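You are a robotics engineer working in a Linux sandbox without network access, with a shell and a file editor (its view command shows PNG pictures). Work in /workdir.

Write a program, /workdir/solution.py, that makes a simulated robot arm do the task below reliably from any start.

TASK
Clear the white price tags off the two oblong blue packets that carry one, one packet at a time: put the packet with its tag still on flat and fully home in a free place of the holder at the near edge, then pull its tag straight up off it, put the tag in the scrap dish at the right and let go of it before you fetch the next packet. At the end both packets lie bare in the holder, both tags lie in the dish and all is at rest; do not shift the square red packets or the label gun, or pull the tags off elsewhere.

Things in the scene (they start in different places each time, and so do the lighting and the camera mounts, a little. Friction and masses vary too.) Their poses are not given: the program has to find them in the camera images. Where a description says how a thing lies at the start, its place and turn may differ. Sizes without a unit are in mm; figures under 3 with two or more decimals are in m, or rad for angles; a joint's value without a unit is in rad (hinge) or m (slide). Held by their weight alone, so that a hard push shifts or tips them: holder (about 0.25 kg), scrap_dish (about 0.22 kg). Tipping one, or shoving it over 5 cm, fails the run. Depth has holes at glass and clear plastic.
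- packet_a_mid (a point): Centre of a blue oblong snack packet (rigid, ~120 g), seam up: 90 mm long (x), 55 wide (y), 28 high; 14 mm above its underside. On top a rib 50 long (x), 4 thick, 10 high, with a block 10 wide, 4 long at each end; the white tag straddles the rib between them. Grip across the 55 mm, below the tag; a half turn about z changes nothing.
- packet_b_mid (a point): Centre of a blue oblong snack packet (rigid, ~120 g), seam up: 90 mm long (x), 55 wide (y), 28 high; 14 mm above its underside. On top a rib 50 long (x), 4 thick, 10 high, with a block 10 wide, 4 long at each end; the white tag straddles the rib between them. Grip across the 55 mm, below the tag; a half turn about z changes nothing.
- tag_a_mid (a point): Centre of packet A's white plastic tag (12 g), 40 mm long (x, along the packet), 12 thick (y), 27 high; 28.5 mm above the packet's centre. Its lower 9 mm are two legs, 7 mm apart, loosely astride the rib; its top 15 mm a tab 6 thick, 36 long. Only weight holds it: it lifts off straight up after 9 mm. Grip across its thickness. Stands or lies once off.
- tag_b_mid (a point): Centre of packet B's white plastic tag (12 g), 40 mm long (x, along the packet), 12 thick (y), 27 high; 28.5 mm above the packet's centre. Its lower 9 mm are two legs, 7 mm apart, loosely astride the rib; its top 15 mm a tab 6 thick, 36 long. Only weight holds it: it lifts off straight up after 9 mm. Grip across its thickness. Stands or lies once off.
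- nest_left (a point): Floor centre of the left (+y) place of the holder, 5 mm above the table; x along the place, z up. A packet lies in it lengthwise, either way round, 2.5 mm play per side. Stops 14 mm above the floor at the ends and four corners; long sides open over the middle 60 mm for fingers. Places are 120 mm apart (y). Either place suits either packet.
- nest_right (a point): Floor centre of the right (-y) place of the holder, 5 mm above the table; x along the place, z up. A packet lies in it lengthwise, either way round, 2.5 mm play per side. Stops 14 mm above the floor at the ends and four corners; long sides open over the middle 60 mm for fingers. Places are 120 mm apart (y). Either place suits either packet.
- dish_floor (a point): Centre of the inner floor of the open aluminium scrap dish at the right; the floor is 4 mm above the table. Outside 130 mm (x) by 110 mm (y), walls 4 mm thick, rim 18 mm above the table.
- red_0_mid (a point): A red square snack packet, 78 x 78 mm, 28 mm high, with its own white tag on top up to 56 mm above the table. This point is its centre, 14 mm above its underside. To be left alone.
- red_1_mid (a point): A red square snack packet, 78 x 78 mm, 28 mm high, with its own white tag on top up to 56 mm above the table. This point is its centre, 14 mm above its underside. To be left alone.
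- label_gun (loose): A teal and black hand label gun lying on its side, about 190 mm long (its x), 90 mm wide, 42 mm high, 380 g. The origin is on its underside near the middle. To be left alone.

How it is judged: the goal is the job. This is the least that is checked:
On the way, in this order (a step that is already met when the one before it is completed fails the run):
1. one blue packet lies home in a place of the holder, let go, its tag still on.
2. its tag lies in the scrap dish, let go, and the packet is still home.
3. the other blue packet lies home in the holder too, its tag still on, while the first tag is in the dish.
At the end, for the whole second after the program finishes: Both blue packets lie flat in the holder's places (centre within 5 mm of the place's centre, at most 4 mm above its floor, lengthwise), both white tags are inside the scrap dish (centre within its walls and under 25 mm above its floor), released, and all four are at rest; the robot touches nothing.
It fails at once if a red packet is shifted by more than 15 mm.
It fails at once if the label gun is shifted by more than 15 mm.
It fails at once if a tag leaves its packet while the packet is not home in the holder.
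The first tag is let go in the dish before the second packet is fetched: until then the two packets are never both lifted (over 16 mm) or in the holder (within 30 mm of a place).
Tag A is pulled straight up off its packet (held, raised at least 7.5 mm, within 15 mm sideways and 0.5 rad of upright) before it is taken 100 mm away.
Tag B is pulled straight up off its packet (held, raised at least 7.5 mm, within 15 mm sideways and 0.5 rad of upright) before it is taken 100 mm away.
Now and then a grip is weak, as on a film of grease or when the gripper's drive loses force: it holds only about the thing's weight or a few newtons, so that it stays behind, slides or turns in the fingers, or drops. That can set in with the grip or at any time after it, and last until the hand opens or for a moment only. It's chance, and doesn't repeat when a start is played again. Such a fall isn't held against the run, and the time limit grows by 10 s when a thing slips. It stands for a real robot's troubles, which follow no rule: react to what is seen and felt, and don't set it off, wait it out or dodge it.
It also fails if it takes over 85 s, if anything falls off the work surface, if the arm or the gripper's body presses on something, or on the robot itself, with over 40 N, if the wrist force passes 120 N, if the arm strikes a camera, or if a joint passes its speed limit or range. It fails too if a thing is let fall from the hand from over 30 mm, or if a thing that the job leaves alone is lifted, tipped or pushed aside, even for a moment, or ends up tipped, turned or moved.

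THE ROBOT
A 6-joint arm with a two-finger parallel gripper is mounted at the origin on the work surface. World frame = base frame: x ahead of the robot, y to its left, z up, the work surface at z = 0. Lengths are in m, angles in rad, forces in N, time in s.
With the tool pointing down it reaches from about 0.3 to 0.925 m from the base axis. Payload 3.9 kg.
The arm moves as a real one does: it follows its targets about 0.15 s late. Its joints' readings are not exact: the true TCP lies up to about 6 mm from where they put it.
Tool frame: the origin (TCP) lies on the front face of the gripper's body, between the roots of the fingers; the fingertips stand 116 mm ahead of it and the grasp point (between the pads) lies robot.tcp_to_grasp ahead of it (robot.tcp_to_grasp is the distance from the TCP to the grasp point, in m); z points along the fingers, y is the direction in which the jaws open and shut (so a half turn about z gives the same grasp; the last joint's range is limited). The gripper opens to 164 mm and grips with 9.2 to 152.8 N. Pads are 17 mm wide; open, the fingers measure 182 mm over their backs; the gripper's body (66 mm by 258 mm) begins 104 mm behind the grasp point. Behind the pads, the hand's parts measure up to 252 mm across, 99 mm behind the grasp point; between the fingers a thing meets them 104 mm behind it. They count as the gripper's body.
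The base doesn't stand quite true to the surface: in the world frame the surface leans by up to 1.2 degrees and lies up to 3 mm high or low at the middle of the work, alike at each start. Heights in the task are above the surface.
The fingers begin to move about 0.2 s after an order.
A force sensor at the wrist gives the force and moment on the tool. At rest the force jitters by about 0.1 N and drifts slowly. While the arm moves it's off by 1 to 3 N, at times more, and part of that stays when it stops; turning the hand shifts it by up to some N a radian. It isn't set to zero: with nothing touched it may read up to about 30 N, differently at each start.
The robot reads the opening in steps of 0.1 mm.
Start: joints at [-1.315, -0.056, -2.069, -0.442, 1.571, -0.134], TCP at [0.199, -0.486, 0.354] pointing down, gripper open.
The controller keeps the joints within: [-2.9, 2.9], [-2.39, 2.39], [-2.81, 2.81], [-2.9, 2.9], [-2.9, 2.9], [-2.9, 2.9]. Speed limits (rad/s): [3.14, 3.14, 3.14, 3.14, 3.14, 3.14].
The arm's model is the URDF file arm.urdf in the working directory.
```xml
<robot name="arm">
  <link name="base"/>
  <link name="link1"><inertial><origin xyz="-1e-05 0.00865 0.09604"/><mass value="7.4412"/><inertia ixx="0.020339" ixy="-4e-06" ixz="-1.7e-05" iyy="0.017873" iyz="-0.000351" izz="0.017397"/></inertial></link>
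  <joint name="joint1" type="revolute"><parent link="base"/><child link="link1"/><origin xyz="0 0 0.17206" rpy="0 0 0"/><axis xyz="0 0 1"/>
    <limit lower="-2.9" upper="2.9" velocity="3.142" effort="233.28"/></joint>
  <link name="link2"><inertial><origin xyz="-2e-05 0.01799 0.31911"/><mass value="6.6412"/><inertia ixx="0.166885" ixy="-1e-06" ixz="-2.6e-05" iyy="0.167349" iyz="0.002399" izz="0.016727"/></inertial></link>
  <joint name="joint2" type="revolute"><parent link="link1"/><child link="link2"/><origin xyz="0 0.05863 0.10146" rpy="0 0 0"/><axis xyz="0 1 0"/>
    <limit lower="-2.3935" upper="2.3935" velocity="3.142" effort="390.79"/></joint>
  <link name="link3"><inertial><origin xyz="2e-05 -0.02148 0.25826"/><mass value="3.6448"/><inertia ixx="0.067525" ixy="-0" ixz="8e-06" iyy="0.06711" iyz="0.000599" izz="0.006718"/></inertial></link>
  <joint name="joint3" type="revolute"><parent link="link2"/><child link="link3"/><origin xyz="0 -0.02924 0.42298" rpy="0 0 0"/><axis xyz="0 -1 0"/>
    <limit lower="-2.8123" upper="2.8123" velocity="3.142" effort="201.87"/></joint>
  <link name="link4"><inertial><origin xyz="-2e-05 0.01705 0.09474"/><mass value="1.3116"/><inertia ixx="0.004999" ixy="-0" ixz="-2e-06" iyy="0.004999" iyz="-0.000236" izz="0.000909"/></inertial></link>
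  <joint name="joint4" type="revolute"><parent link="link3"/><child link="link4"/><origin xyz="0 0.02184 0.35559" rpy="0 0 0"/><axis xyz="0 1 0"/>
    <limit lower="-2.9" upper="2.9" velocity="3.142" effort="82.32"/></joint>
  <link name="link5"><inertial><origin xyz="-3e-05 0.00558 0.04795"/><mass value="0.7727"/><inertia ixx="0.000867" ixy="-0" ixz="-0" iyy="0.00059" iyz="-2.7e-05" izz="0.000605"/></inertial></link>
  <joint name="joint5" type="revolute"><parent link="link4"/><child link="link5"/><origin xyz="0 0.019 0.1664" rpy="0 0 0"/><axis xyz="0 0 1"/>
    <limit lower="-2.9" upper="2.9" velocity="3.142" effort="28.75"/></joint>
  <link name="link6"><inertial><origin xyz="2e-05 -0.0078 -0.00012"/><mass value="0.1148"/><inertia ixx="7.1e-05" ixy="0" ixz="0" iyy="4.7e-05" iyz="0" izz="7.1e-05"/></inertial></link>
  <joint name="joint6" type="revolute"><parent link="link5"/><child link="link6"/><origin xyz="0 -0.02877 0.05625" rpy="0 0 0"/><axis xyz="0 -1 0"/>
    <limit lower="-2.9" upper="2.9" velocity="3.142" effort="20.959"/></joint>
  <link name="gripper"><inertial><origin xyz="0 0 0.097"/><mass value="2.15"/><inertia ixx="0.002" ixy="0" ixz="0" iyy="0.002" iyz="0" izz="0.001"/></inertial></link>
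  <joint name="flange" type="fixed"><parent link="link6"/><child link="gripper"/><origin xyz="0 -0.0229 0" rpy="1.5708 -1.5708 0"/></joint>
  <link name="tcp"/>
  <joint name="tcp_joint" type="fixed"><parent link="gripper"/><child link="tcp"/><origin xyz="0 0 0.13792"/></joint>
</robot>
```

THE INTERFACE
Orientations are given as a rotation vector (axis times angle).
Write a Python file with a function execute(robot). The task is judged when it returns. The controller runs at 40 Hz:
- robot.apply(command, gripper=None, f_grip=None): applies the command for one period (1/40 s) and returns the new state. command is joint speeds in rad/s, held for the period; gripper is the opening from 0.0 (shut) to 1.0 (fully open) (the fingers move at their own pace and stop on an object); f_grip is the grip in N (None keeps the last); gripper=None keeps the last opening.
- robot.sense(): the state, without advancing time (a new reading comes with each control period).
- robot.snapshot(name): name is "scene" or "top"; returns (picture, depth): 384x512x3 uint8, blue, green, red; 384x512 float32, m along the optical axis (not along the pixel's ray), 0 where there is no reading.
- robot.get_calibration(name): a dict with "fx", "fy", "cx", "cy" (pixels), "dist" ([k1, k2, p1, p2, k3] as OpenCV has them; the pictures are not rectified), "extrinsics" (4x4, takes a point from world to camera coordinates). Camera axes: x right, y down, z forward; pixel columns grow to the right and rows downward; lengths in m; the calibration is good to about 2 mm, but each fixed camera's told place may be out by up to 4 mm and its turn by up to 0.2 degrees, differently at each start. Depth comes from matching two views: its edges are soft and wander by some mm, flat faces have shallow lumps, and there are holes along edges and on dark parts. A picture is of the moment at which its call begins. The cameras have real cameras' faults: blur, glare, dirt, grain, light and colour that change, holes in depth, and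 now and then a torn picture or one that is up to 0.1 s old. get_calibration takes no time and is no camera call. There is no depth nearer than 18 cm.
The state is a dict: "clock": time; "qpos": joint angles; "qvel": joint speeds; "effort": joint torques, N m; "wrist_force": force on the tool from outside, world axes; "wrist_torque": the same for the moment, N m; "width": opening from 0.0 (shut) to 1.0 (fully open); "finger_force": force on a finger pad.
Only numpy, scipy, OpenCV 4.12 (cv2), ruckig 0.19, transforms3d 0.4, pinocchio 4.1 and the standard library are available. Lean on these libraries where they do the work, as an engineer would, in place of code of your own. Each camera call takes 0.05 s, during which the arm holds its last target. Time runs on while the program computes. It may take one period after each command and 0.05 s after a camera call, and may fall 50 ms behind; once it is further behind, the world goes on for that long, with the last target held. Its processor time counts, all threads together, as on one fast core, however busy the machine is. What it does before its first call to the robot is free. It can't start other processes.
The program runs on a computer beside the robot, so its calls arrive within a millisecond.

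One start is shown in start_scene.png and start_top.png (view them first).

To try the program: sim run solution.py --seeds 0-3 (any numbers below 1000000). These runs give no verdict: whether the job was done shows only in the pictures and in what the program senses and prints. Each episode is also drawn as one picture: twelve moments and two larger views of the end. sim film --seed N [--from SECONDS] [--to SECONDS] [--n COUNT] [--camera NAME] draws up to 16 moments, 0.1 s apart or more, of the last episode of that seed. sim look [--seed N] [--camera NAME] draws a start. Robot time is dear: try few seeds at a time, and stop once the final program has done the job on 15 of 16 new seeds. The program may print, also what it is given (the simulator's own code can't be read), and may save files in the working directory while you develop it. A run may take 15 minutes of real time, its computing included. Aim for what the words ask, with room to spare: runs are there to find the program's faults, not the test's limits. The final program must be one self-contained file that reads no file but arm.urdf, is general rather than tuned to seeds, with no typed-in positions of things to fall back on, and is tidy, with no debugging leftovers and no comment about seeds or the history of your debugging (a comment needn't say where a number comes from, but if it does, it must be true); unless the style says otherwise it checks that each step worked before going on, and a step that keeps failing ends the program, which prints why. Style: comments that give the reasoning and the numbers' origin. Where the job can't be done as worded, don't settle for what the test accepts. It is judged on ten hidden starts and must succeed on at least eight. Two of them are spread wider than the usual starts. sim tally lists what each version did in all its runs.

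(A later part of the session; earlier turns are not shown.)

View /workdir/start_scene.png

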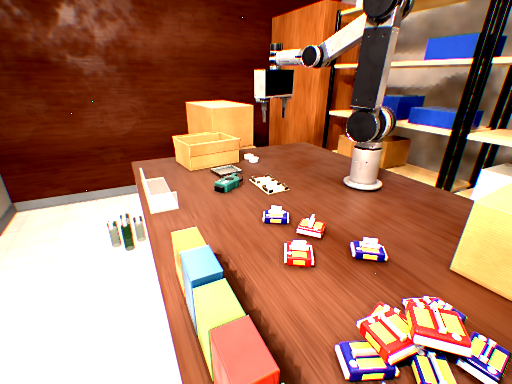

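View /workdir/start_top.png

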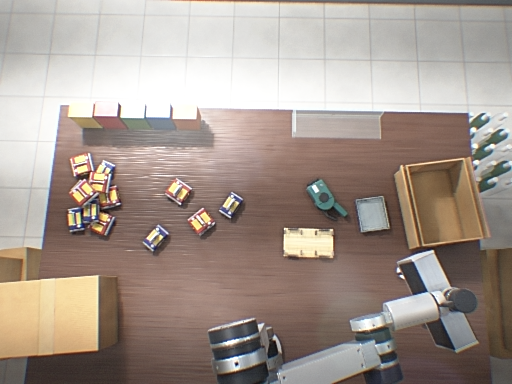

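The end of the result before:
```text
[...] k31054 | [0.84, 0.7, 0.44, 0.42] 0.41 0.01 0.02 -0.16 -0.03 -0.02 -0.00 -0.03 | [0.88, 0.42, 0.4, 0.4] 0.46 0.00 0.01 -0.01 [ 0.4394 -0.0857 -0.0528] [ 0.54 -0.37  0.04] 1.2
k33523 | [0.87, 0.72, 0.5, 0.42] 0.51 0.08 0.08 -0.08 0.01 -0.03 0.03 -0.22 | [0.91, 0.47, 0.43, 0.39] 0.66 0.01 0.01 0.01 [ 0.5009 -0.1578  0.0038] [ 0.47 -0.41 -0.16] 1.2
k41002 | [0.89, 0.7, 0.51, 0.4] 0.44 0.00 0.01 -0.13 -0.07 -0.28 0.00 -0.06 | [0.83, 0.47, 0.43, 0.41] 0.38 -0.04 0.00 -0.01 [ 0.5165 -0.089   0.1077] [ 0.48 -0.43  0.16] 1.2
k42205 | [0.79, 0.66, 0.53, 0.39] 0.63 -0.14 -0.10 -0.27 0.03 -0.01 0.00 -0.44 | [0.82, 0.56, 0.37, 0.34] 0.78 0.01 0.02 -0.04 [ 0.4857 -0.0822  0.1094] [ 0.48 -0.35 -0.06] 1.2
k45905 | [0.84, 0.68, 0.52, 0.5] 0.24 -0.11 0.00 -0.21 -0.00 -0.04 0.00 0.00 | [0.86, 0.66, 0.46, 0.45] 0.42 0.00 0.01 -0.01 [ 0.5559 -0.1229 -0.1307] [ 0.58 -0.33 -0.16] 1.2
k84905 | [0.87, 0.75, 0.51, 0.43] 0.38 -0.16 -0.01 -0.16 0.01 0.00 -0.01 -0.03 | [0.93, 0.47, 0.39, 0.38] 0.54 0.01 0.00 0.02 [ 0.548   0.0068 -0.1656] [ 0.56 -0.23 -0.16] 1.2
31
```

```bash
cd /workdir; md5sum solution.py; sim run solution.py --seeds 104-111 | grep -v -e 'lies ready' -e drawn -e printed
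```

```text
b067cbba24af34b6e474f8b42e8c370e  solution.py
seed 104: ran (72.36 s, 1.88 s of it while the program computed)
  peaks (forces smoothed over 0.04 s; joint_speed as a share of its limit): {'wrist_N': 31.63, 'joint_speed': 0.67}
     20.6 s  the packet touches 5.0 mm above the table
     22.4 s  the packet is home
     28.9 s  its tag is in the dish
     46.2 s  the packet touches 10.1 mm above the table
     47.8 s  the packet touches 16.2 mm above the table
     62.2 s  the packet touches 5.0 mm above the table
     64.0 s  the packet is home
     71.1 s  its tag is in the dish
    Done: both packets lie bare in the holder and both tags in the dish.
seed 105: ran (58.12 s, 1.94 s of it while the program computed)
  peaks (forces smoothed over 0.04 s; joint_speed as a share of its limit): {'wrist_N': 31.79, 'joint_speed': 0.67}
     21.2 s  the packet touches 3.9 mm above the table
     22.9 s  the packet is home
     29.3 s  its tag is in the dish
     48.3 s  the packet touches 5.4 mm above the table
     50.1 s  the packet is home
     56.8 s  its tag is in the dish
    Done: both packets lie bare in the holder and both tags in the dish.
seed 106: ran (60.24 s, 2.22 s of it while the program computed)
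  peaks (forces smoothed over 0.04 s; joint_speed as a share of its limit): {'wrist_N': 31.29, 'joint_speed': 0.67}
     21.4 s  the packet touches 5.2 mm above the table
     23.2 s  the packet is home
     29.7 s  its tag is in the dish
     50.3 s  the packet touches 5.0 mm above the table
     52.0 s  the packet is home
     58.9 s  its tag is in the dish
    Done: both packets lie bare in the holder and both tags in the dish.
seed 107: ran (58.23 s, 1.9 s of it while the program computed)
  peaks (forces smoothed over 0.04 s; joint_speed as a share of its limit): {'wrist_N': 32.46, 'joint_speed': 0.67}
     22.3 s  the packet touches 4.5 mm above the table
     24.1 s  the packet is home
     30.2 s  its tag is in the dish
     48.6 s  the packet touches 4.4 mm above the table
     50.4 s  the packet is home
     56.9 s  its tag is in the dish
    Done: both packets lie bare in the holder and both tags in the dish.
seed 108: ran (61.66 s, 1.93 s of it while the program computed)
  peaks (forces smoothed over 0.04 s; joint_speed as a share of its limit): {'wrist_N': 30.68, 'joint_speed': 0.67}
     23.9 s  the packet touches 5.4 mm above the table
     25.6 s  the packet is home
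     31.7 s  its tag is in the dish
     52.2 s  the packet touches 4.7 mm above the table
     53.9 s  the packet is home
     60.4 s  its tag is in the dish
    Done: both packets lie bare in the holder and both tags in the dish.
seed 109: ran (81.72 s, 2.44 s of it while the program computed)
  peaks (forces smoothed over 0.04 s; joint_speed as a share of its limit): {'wrist_N': 27.07, 'joint_speed': 0.67}
     23.7 s  the packet touches 0.2 mm above the table
     23.7 s  the packet is not in the hand
     45.6 s  the packet touches 5.5 mm above the table
     47.4 s  the packet is home
     53.6 s  its tag is in the dish
     71.9 s  the packet touches 4.4 mm above the table
     73.7 s  the packet is home
     80.4 s  its tag is in the dish
    Done: both packets lie bare in the holder and both tags in the dish.
seed 110: ran (61.55 s, 1.85 s of it while the program computed)
  peaks (forces smoothed over 0.04 s; joint_speed as a share of its limit): {'wrist_N': 30.36, 'joint_speed': 0.67}
     22.9 s  the packet touches 5.2 mm above the table
     24.7 s  the packet is home
     30.9 s  its tag is in the dish
     51.8 s  the packet touches 5.0 mm above the table
     53.6 s  the packet is home
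     60.2 s  its tag is in the dish
    Done: both packets lie bare in the holder and both tags in the dish.
seed 111: ran (59.33 s, 1.93 s of it while the program computed)
  peaks (forces smoothed over 0.04 s; joint_speed as a share of its limit): {'wrist_N': 30.39, 'joint_speed': 0.67}
     23.7 s  the packet touches 5.3 mm above the table
     25.4 s  the packet is home
     31.9 s  its tag is in the dish
     49.5 s  the packet touches 5.0 mm above the table
     51.2 s  the packet is home
     58.0 s  its tag is in the dish
    Done: both packets lie bare in the holder and both tags in the dish.
8 run
```

```bash
cd /workdir; sim run solution.py --seeds 112-119 | grep -v -e 'lies ready' -e drawn -e printed; python3 - <<'E'
import cv2,glob,numpy as np,os
T=[]
for s in range(104,120):
    im=cv2.imread(max(glob.glob(f'pics/film_*_{s}.png'),key=os.path.getmtime))
    t=cv2.resize(im[805:1005,140:480],None,fx=2.8,fy=2.8,interpolation=cv2.INTER_CUBIC);cv2.putText(t,str(s),(5,30),0,1,(0,255,255),2);T.append(t)
for n,k in(('a',0),('b',8)):cv2.imwrite(n+'.png',np.vstack([np.hstack(T[k+i:k+i+2]) for i in range(0,8,2)]))
E
```

View /workdir/a.png

View /workdir/b.png

```text
seed 112: ran (59.67 s, 1.84 s of it while the program computed)
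  peaks (forces smoothed over 0.04 s; joint_speed as a share of its limit): {'wrist_N': 30.94, 'joint_speed': 0.67}
     22.9 s  the packet touches 4.9 mm above the table
     24.7 s  the packet is home
     31.0 s  its tag is in the dish
     49.7 s  the packet touches 5.2 mm above the table
     51.5 s  the packet is home
     58.4 s  its tag is in the dish
    Done: both packets lie bare in the holder and both tags in the dish.
seed 113: ran (61.38 s, 1.98 s of it while the program computed)
  peaks (forces smoothed over 0.04 s; joint_speed as a share of its limit): {'wrist_N': 31.23, 'joint_speed': 0.67}
     24.5 s  the packet touches 4.5 mm above the table
     26.2 s  the packet is home
     32.4 s  its tag is in the dish
     51.4 s  the packet touches 5.1 mm above the table
     53.2 s  the packet is home
     60.1 s  its tag is in the dish
    Done: both packets lie bare in the holder and both tags in the dish.
seed 114: ran (80.34 s, 2.09 s of it while the program computed)
  peaks (forces smoothed over 0.04 s; joint_speed as a share of its limit): {'wrist_N': 29.93, 'joint_speed': 0.67}
     21.5 s  the packet touches 5.4 mm above the table
     23.2 s  the packet is home
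     29.5 s  its tag is in the dish
     48.5 s  the packet touches 0.9 mm above the table
     48.5 s  the packet is not in the hand
     70.6 s  the packet touches 4.7 mm above the table
     72.3 s  the packet is home
     79.0 s  its tag is in the dish
    Done: both packets lie bare in the holder and both tags in the dish.
seed 115: ran (58.47 s, 1.87 s of it while the program computed)
  peaks (forces smoothed over 0.04 s; joint_speed as a share of its limit): {'wrist_N': 29.26, 'joint_speed': 0.67}
     22.3 s  the packet touches 4.4 mm above the table
     24.0 s  the packet is home
     30.5 s  its tag is in the dish
     48.6 s  the packet touches 4.6 mm above the table
     50.3 s  the packet is home
     57.2 s  its tag is in the dish
    Done: both packets lie bare in the holder and both tags in the dish.
seed 116: ran (58.55 s, 2.05 s of it while the program computed)
  peaks (forces smoothed over 0.04 s; joint_speed as a share of its limit): {'wrist_N': 30.4, 'joint_speed': 0.67}
     22.9 s  the packet touches 4.7 mm above the table
     24.6 s  the packet is home
     31.0 s  its tag is in the dish
     48.8 s  the packet touches 5.0 mm above the table
     50.6 s  the packet is home
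     57.2 s  its tag is in the dish
    Done: both packets lie bare in the holder and both tags in the dish.
seed 117: ran (57.76 s, 2.11 s of it while the program computed)
  peaks (forces smoothed over 0.04 s; joint_speed as a share of its limit): {'wrist_N': 33.61, 'joint_speed': 0.67}
     22.0 s  the packet touches 5.1 mm above the table
     23.8 s  the packet is home
     30.1 s  its tag is in the dish
     48.0 s  the packet touches 4.9 mm above the table
     49.7 s  the packet is home
     56.5 s  its tag is in the dish
    Done: both packets lie bare in the holder and both tags in the dish.
seed 118: ran (73.42 s, 2.09 s of it while the program computed)
  peaks (forces smoothed over 0.04 s; joint_speed as a share of its limit): {'wrist_N': 33.36, 'joint_speed': 0.67}
     24.0 s  the packet touches 8.7 mm above the table
     37.8 s  the packet touches 5.1 mm above the table
     39.5 s  the packet is home
     45.6 s  its tag is in the dish
     64.0 s  the packet touches 4.9 mm above the table
     65.7 s  the packet is home
     72.1 s  its tag is in the dish
    Done: both packets lie bare in the holder and both tags in the dish.
seed 119: ran (58.38 s, 1.83 s of it while the program computed)
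  peaks (forces smoothed over 0.04 s; joint_speed as a share of its limit): {'wrist_N': 35.18, 'joint_speed': 0.67}
     20.8 s  the packet touches 5.5 mm above the table
     22.6 s  the packet is home
     29.0 s  its tag is in the dish
     48.5 s  the packet touches 5.3 mm above the table
     50.2 s  the packet is home
     57.1 s  its tag is in the dish
    Done: both packets lie bare in the holder and both tags in the dish.
8 run
```

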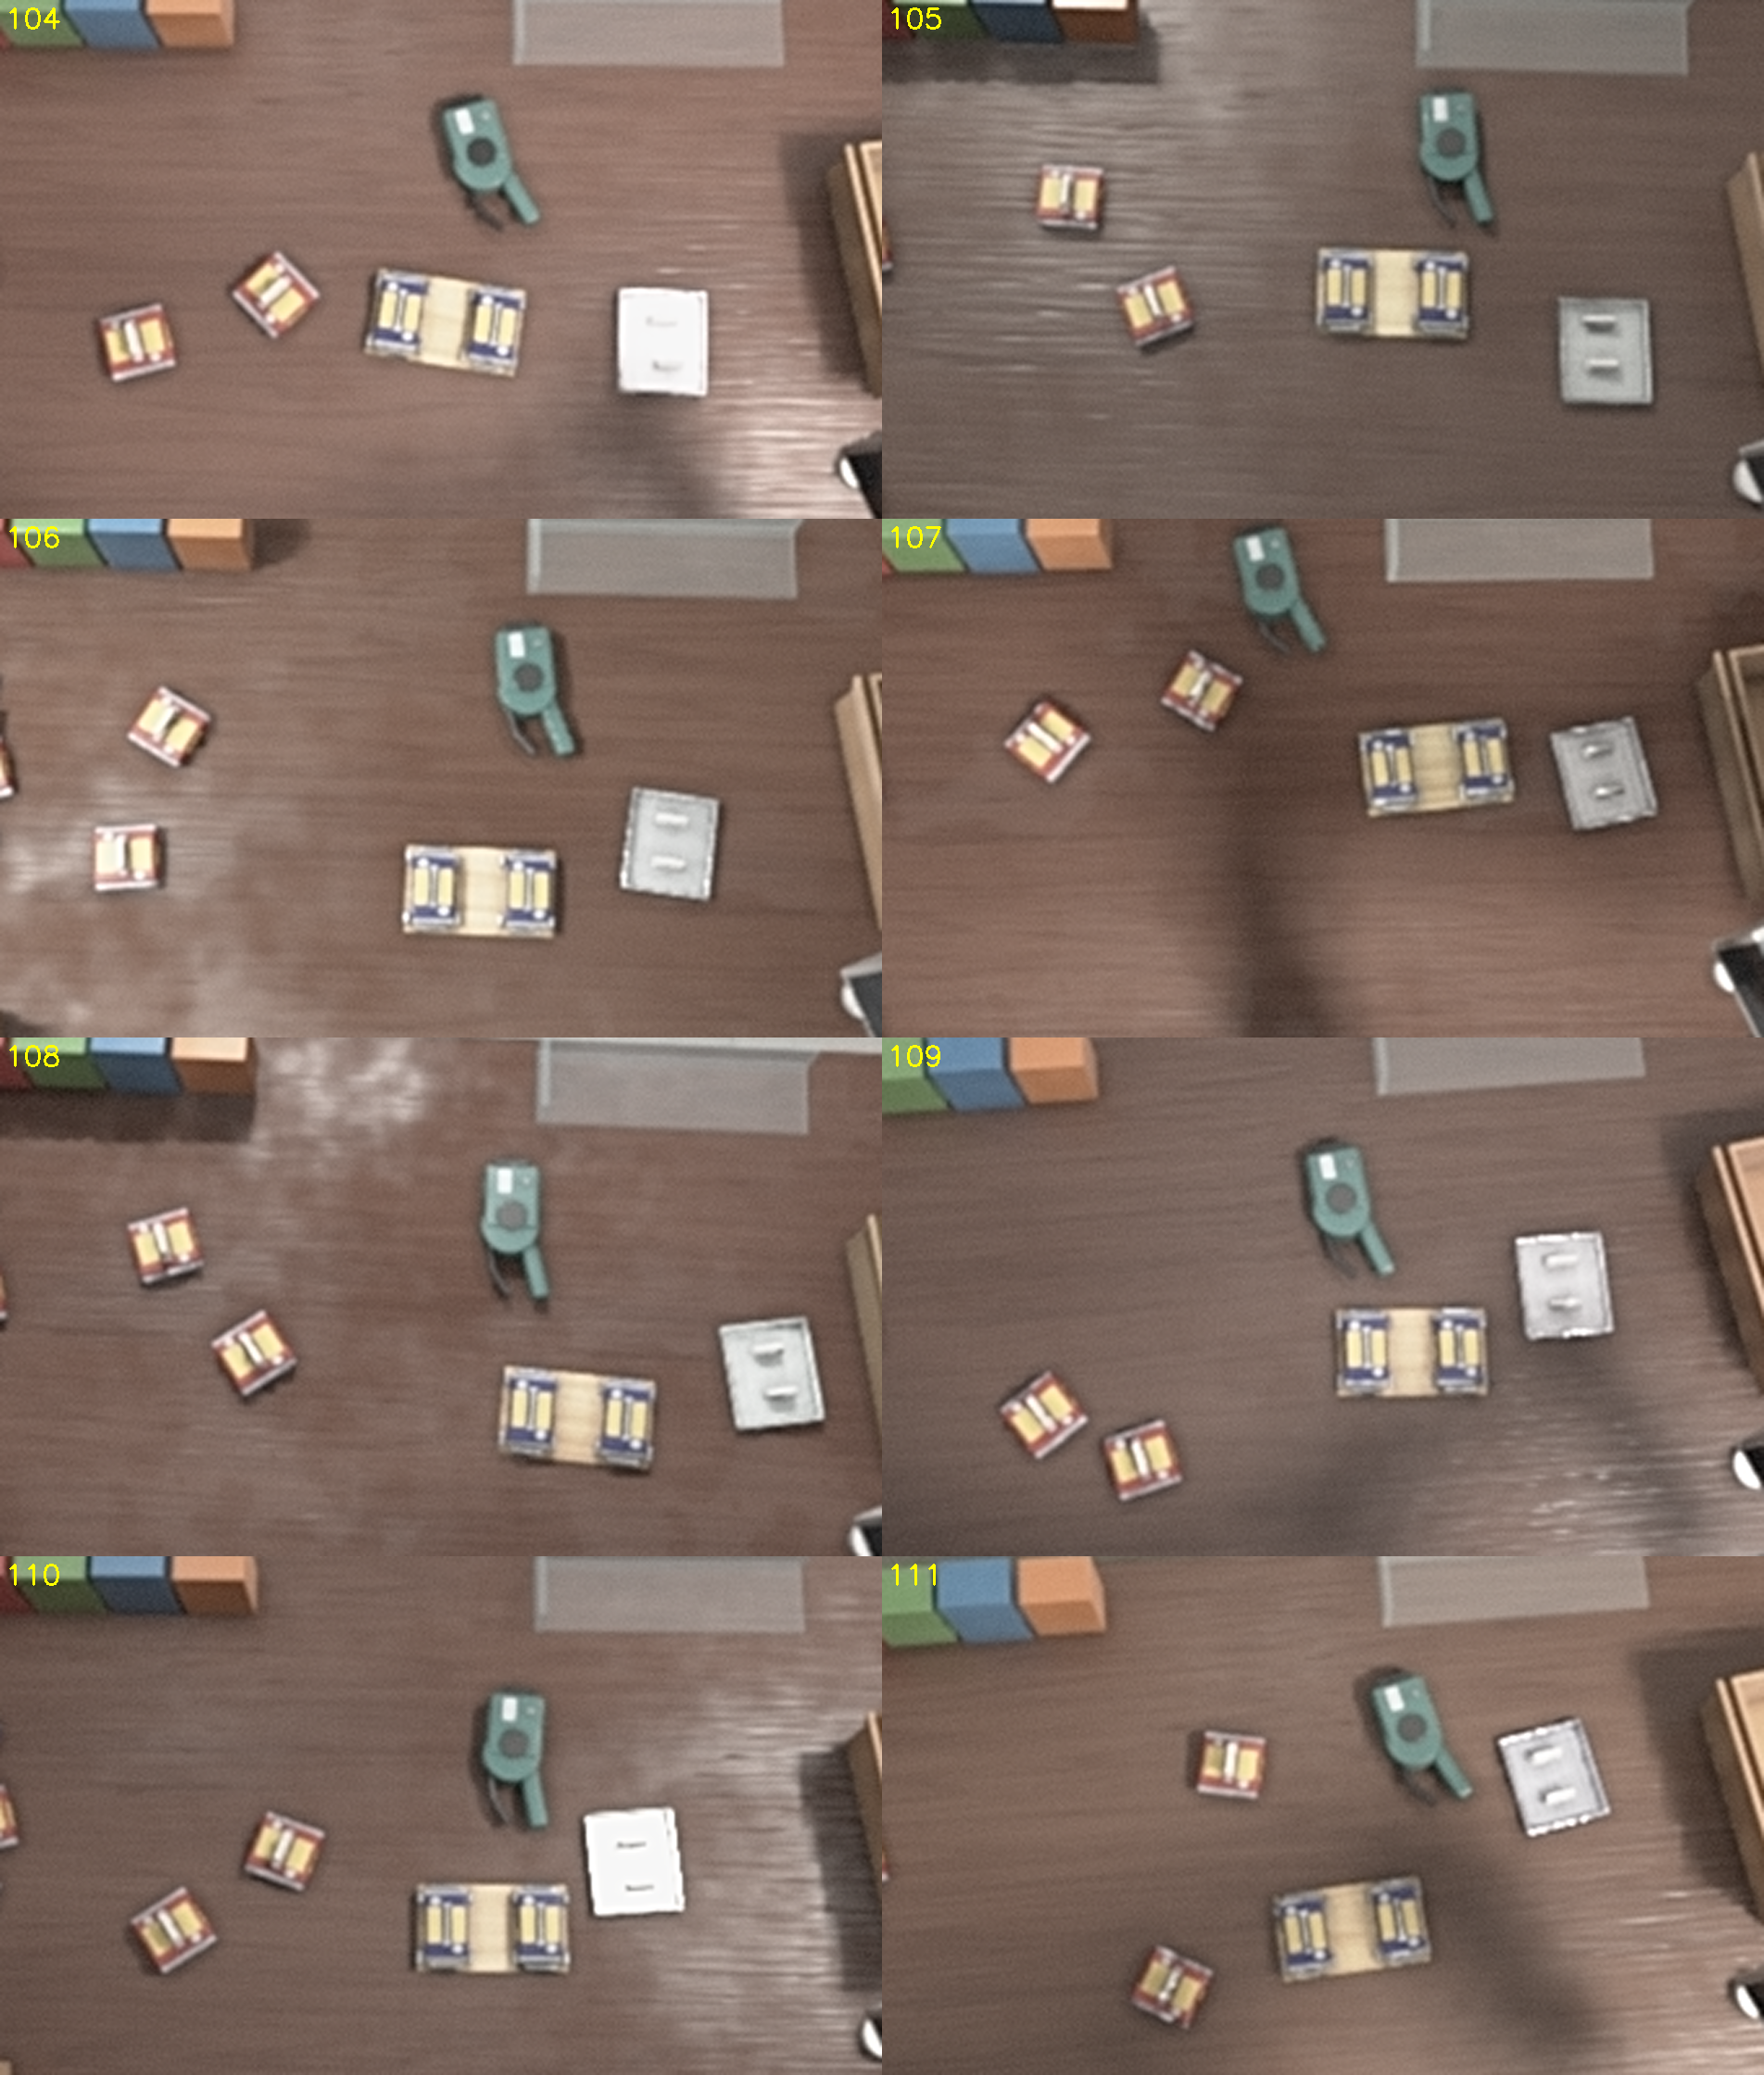

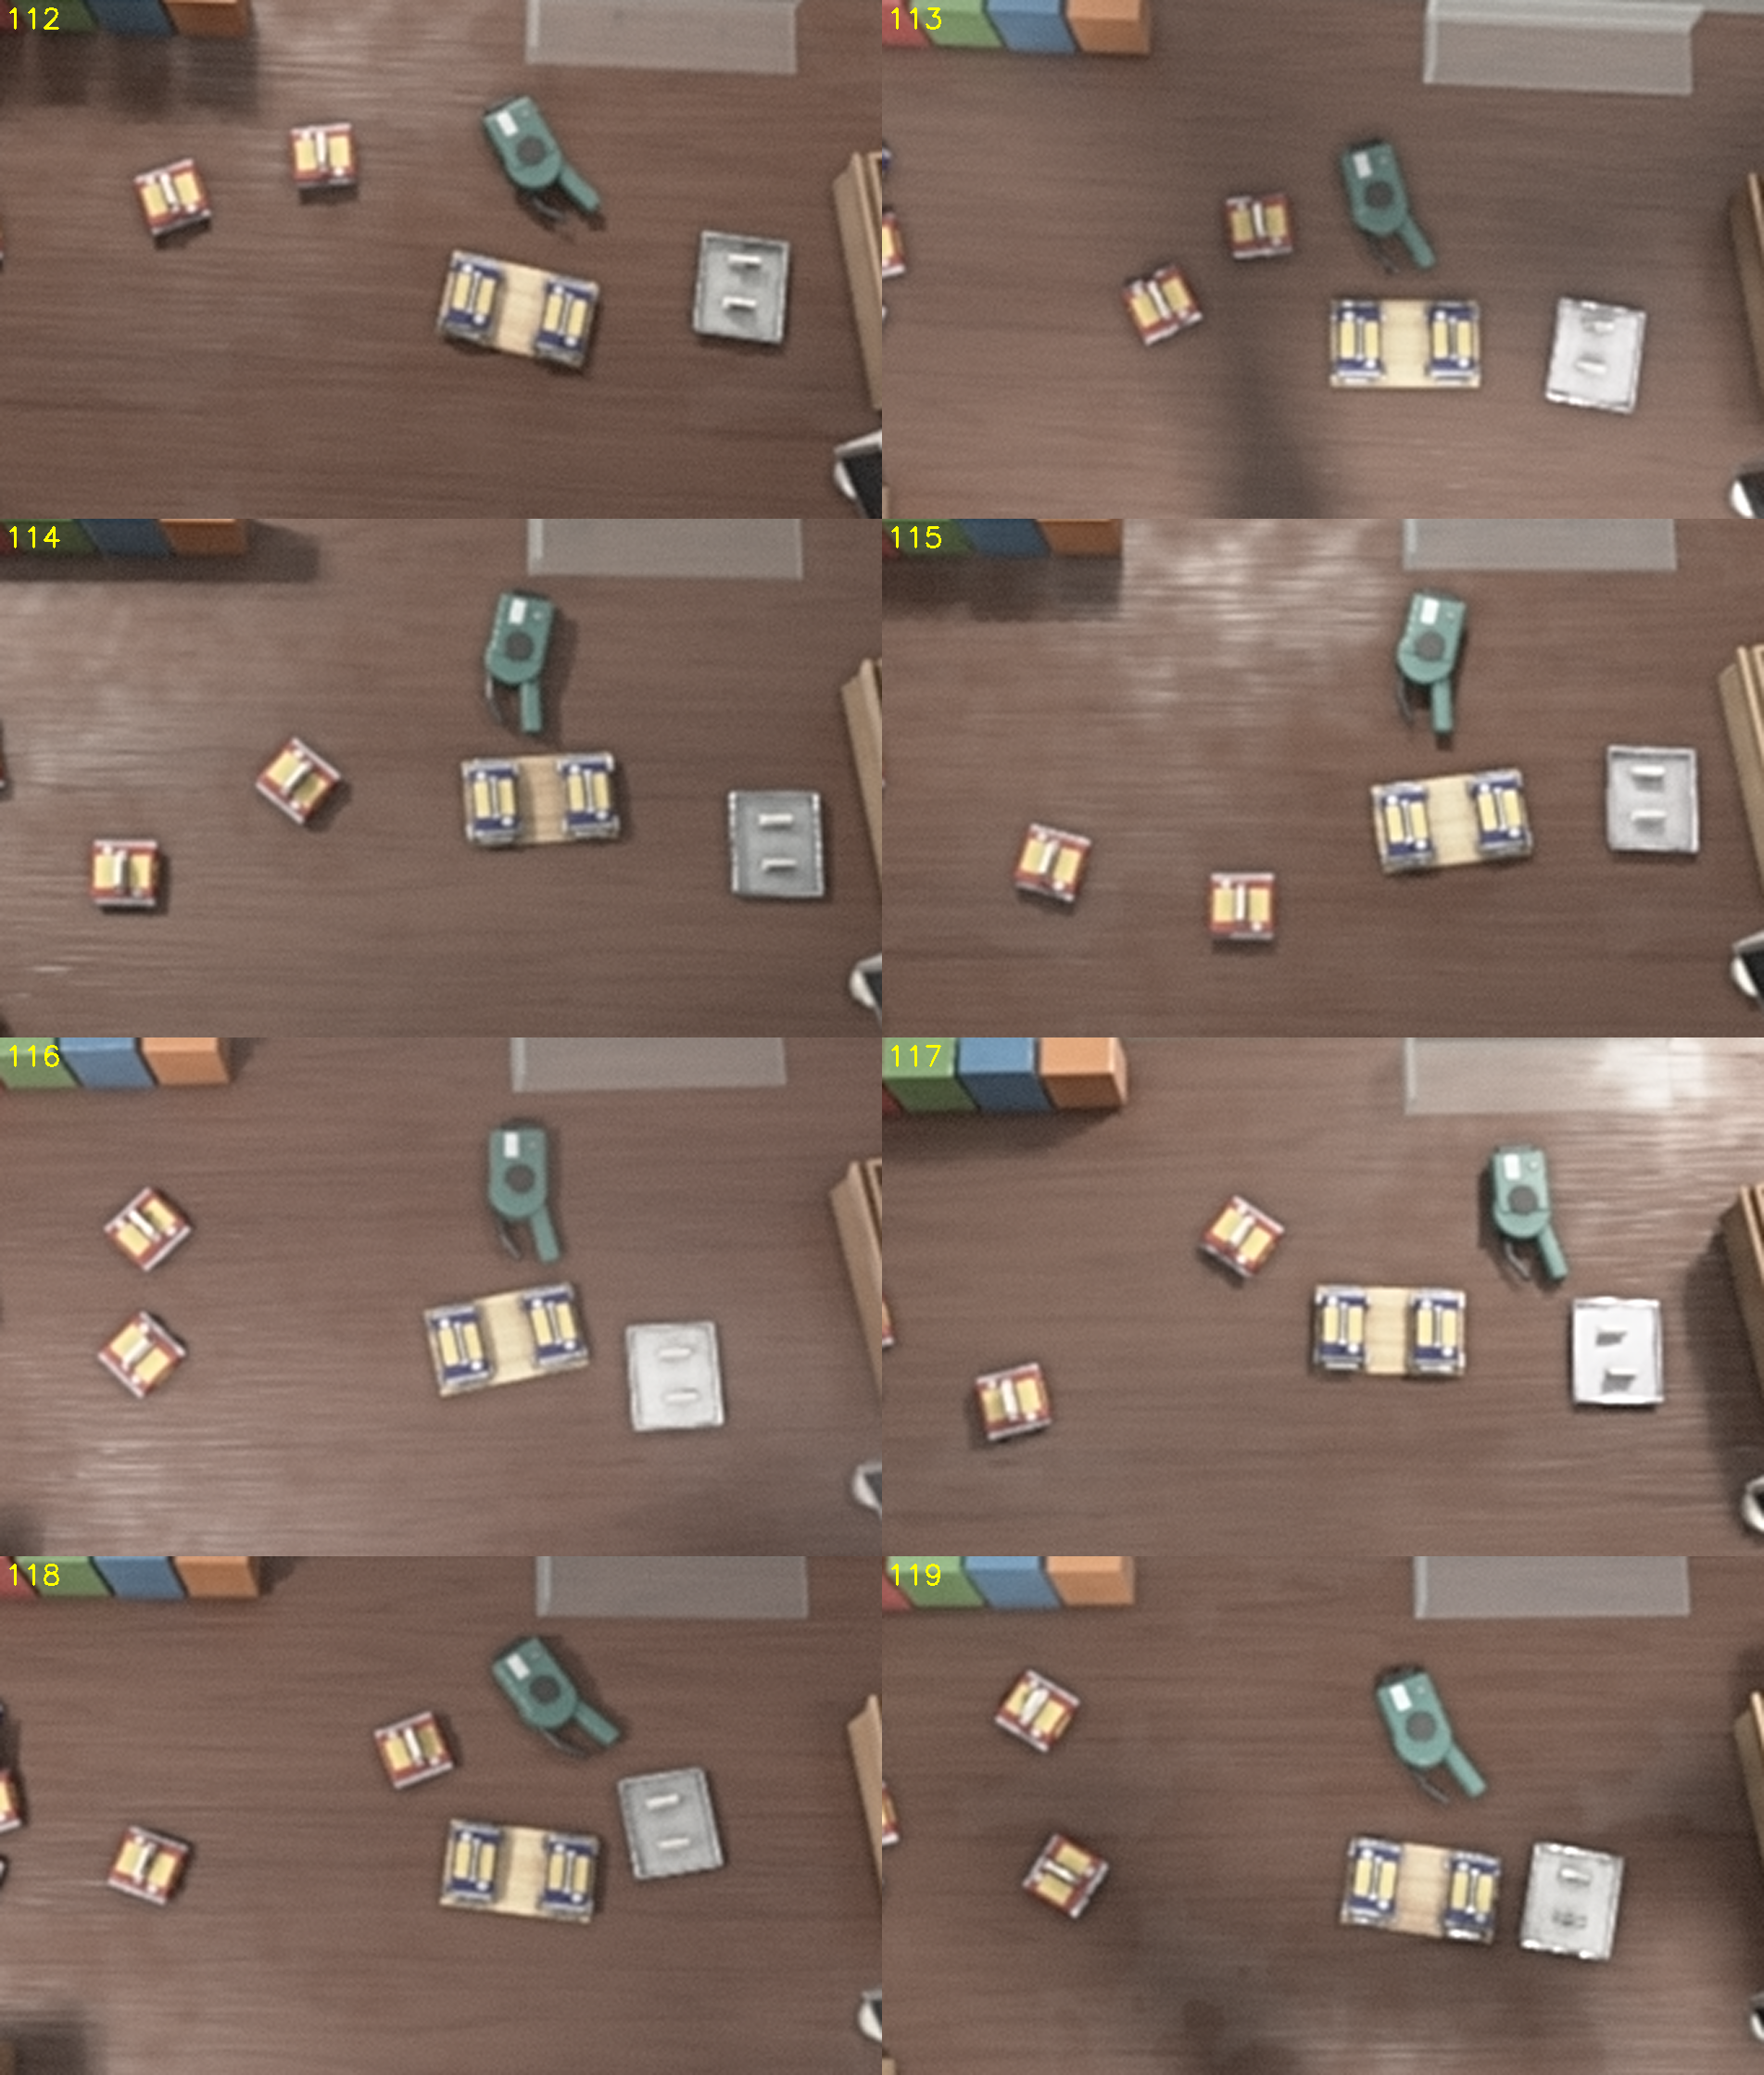

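```bash
cd /workdir; for s in $(seq 104 119); do sim film --seed $s --n 2 --camera top >/dev/null; done; python3 - <<'E'
import cv2,glob,numpy as np,os
T=[]
for s in range(104,120):
    im=cv2.imread(max(glob.glob(f'pics/part_*_{s}.png'),key=os.path.getmtime))
    h,w=im.shape[:2]
    if s==104:print(im.shape);cv2.imwrite('c.png',im)
    w1=h*4//3;a,b=im[:,:w1].astype('f'),im[:,w1:2*w1].astype('f');b*=np.median(a)/np.median(b)
    d=np.clip(128+2*(b-a),0,255).astype('u1')[int(h*.3):int(h*.75),int(w1*.1):int(w1*.85)]
    d=cv2.resize(d,(480,216));cv2.putText(d,str(s),(5,20),0,.7,(0,255,255),2);T.append(d)
cv2.imwrite('a.png',np.vstack([np.hstack(T[i:i+4]) for i in range(0,16,4)]))
E
md5sum solution.py; sim tally | tail -25
```

View /workdir/a.png

```text
(450, 1200, 3)
b067cbba24af34b6e474f8b42e8c370e  solution.py
versions 1-6: 15 runs
version 7, f2.py: 1 runs, on seeds 2; peak wrist force 39 N, highest fall 18 mm, largest shift of a thing to be left alone 0 mm
version 8, f1.py: 1 runs, on seeds 6; peak wrist force 30 N, highest fall 0 mm, largest shift of a thing to be left alone 0 mm
version 9, f2.py: 1 runs, on seeds 7; peak wrist force 29 N, highest fall 0 mm, largest shift of a thing to be left alone 0 mm
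version 10, f1.py: 1 runs, on seeds 8; peak wrist force 32 N, highest fall 0 mm, largest shift of a thing to be left alone 0 mm
version 11, f2.py: 1 runs, on seeds 3; peak wrist force 45 N, highest fall 14 mm, largest shift of a thing to be left alone 0 mm
version 12, grab.py: 25 runs, on seeds 6-29,102; peak wrist force 0 N, highest fall 0 mm, largest shift of a thing to be left alone 0 mm
version 13, dev.py: 4 runs, on seeds 9,11,18,28; peak wrist force 33 N, highest fall 0 mm, largest shift of a thing to be left alone 0 mm
version 14, f1.py: 1 runs, on seeds 10; peak wrist force 33 N, highest fall 20 mm, largest shift of a thing to be left alone 0 mm
version 15, f2.py: 1 runs, on seeds 18; peak wrist force 36 N, highest fall 63 mm, largest shift of a thing to be left alone 0 mm
version 16, f1.py: 1 runs, on seeds 13; peak wrist force 30 N, highest fall 36 mm, largest shift of a thing to be left alone 0 mm
version 17, solution.py: 4 runs, on seeds 100-103; peak wrist force 44 N, highest fall 0 mm, largest shift of a thing to be left alone 0 mm
version 18, solution.py as it stands: 16 runs, on seeds 104-119; peak wrist force 35 N, highest fall 1 mm, largest shift of a thing to be left alone 0 mm
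```

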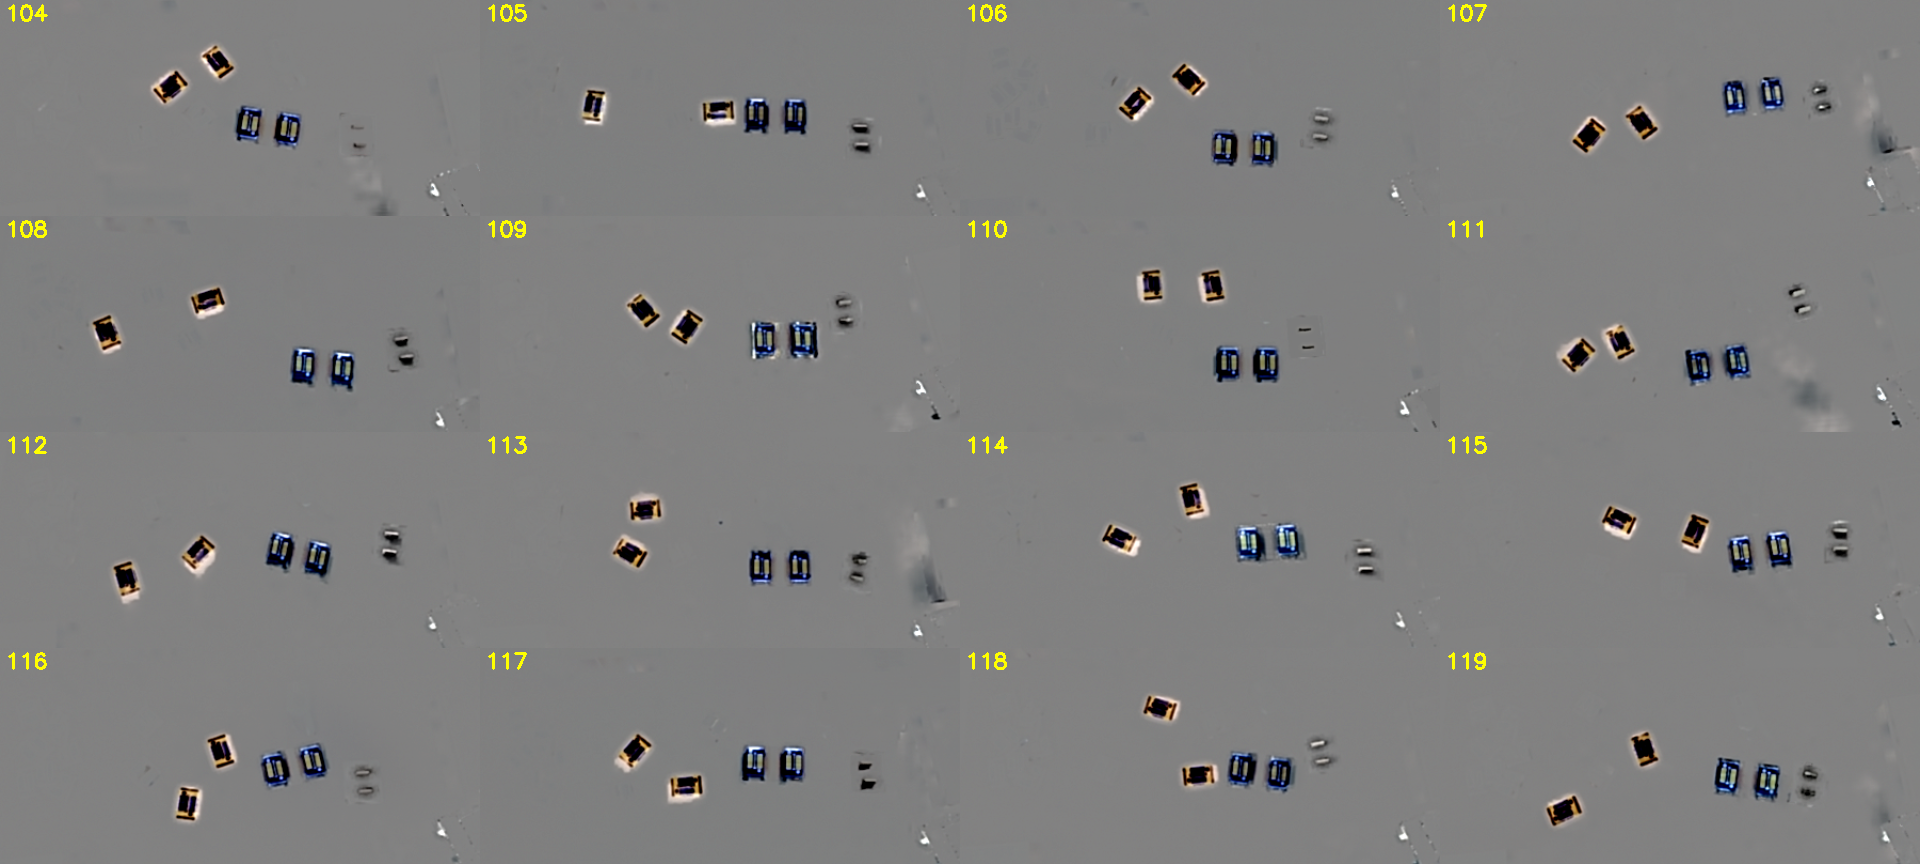

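```bash
cd /workdir; rm -rf d logs __pycache__ a.png b.png c.png log.pkl $(ls *.py | grep -vx solution.py); ls; md5sum solution.py; grep -n -i -E 'seed|debug|pickle|open\(' solution.py
```

```text
arm.urdf
pics
solution.py
start_scene.png
start_top.png
b067cbba24af34b6e474f8b42e8c370e  solution.py
```

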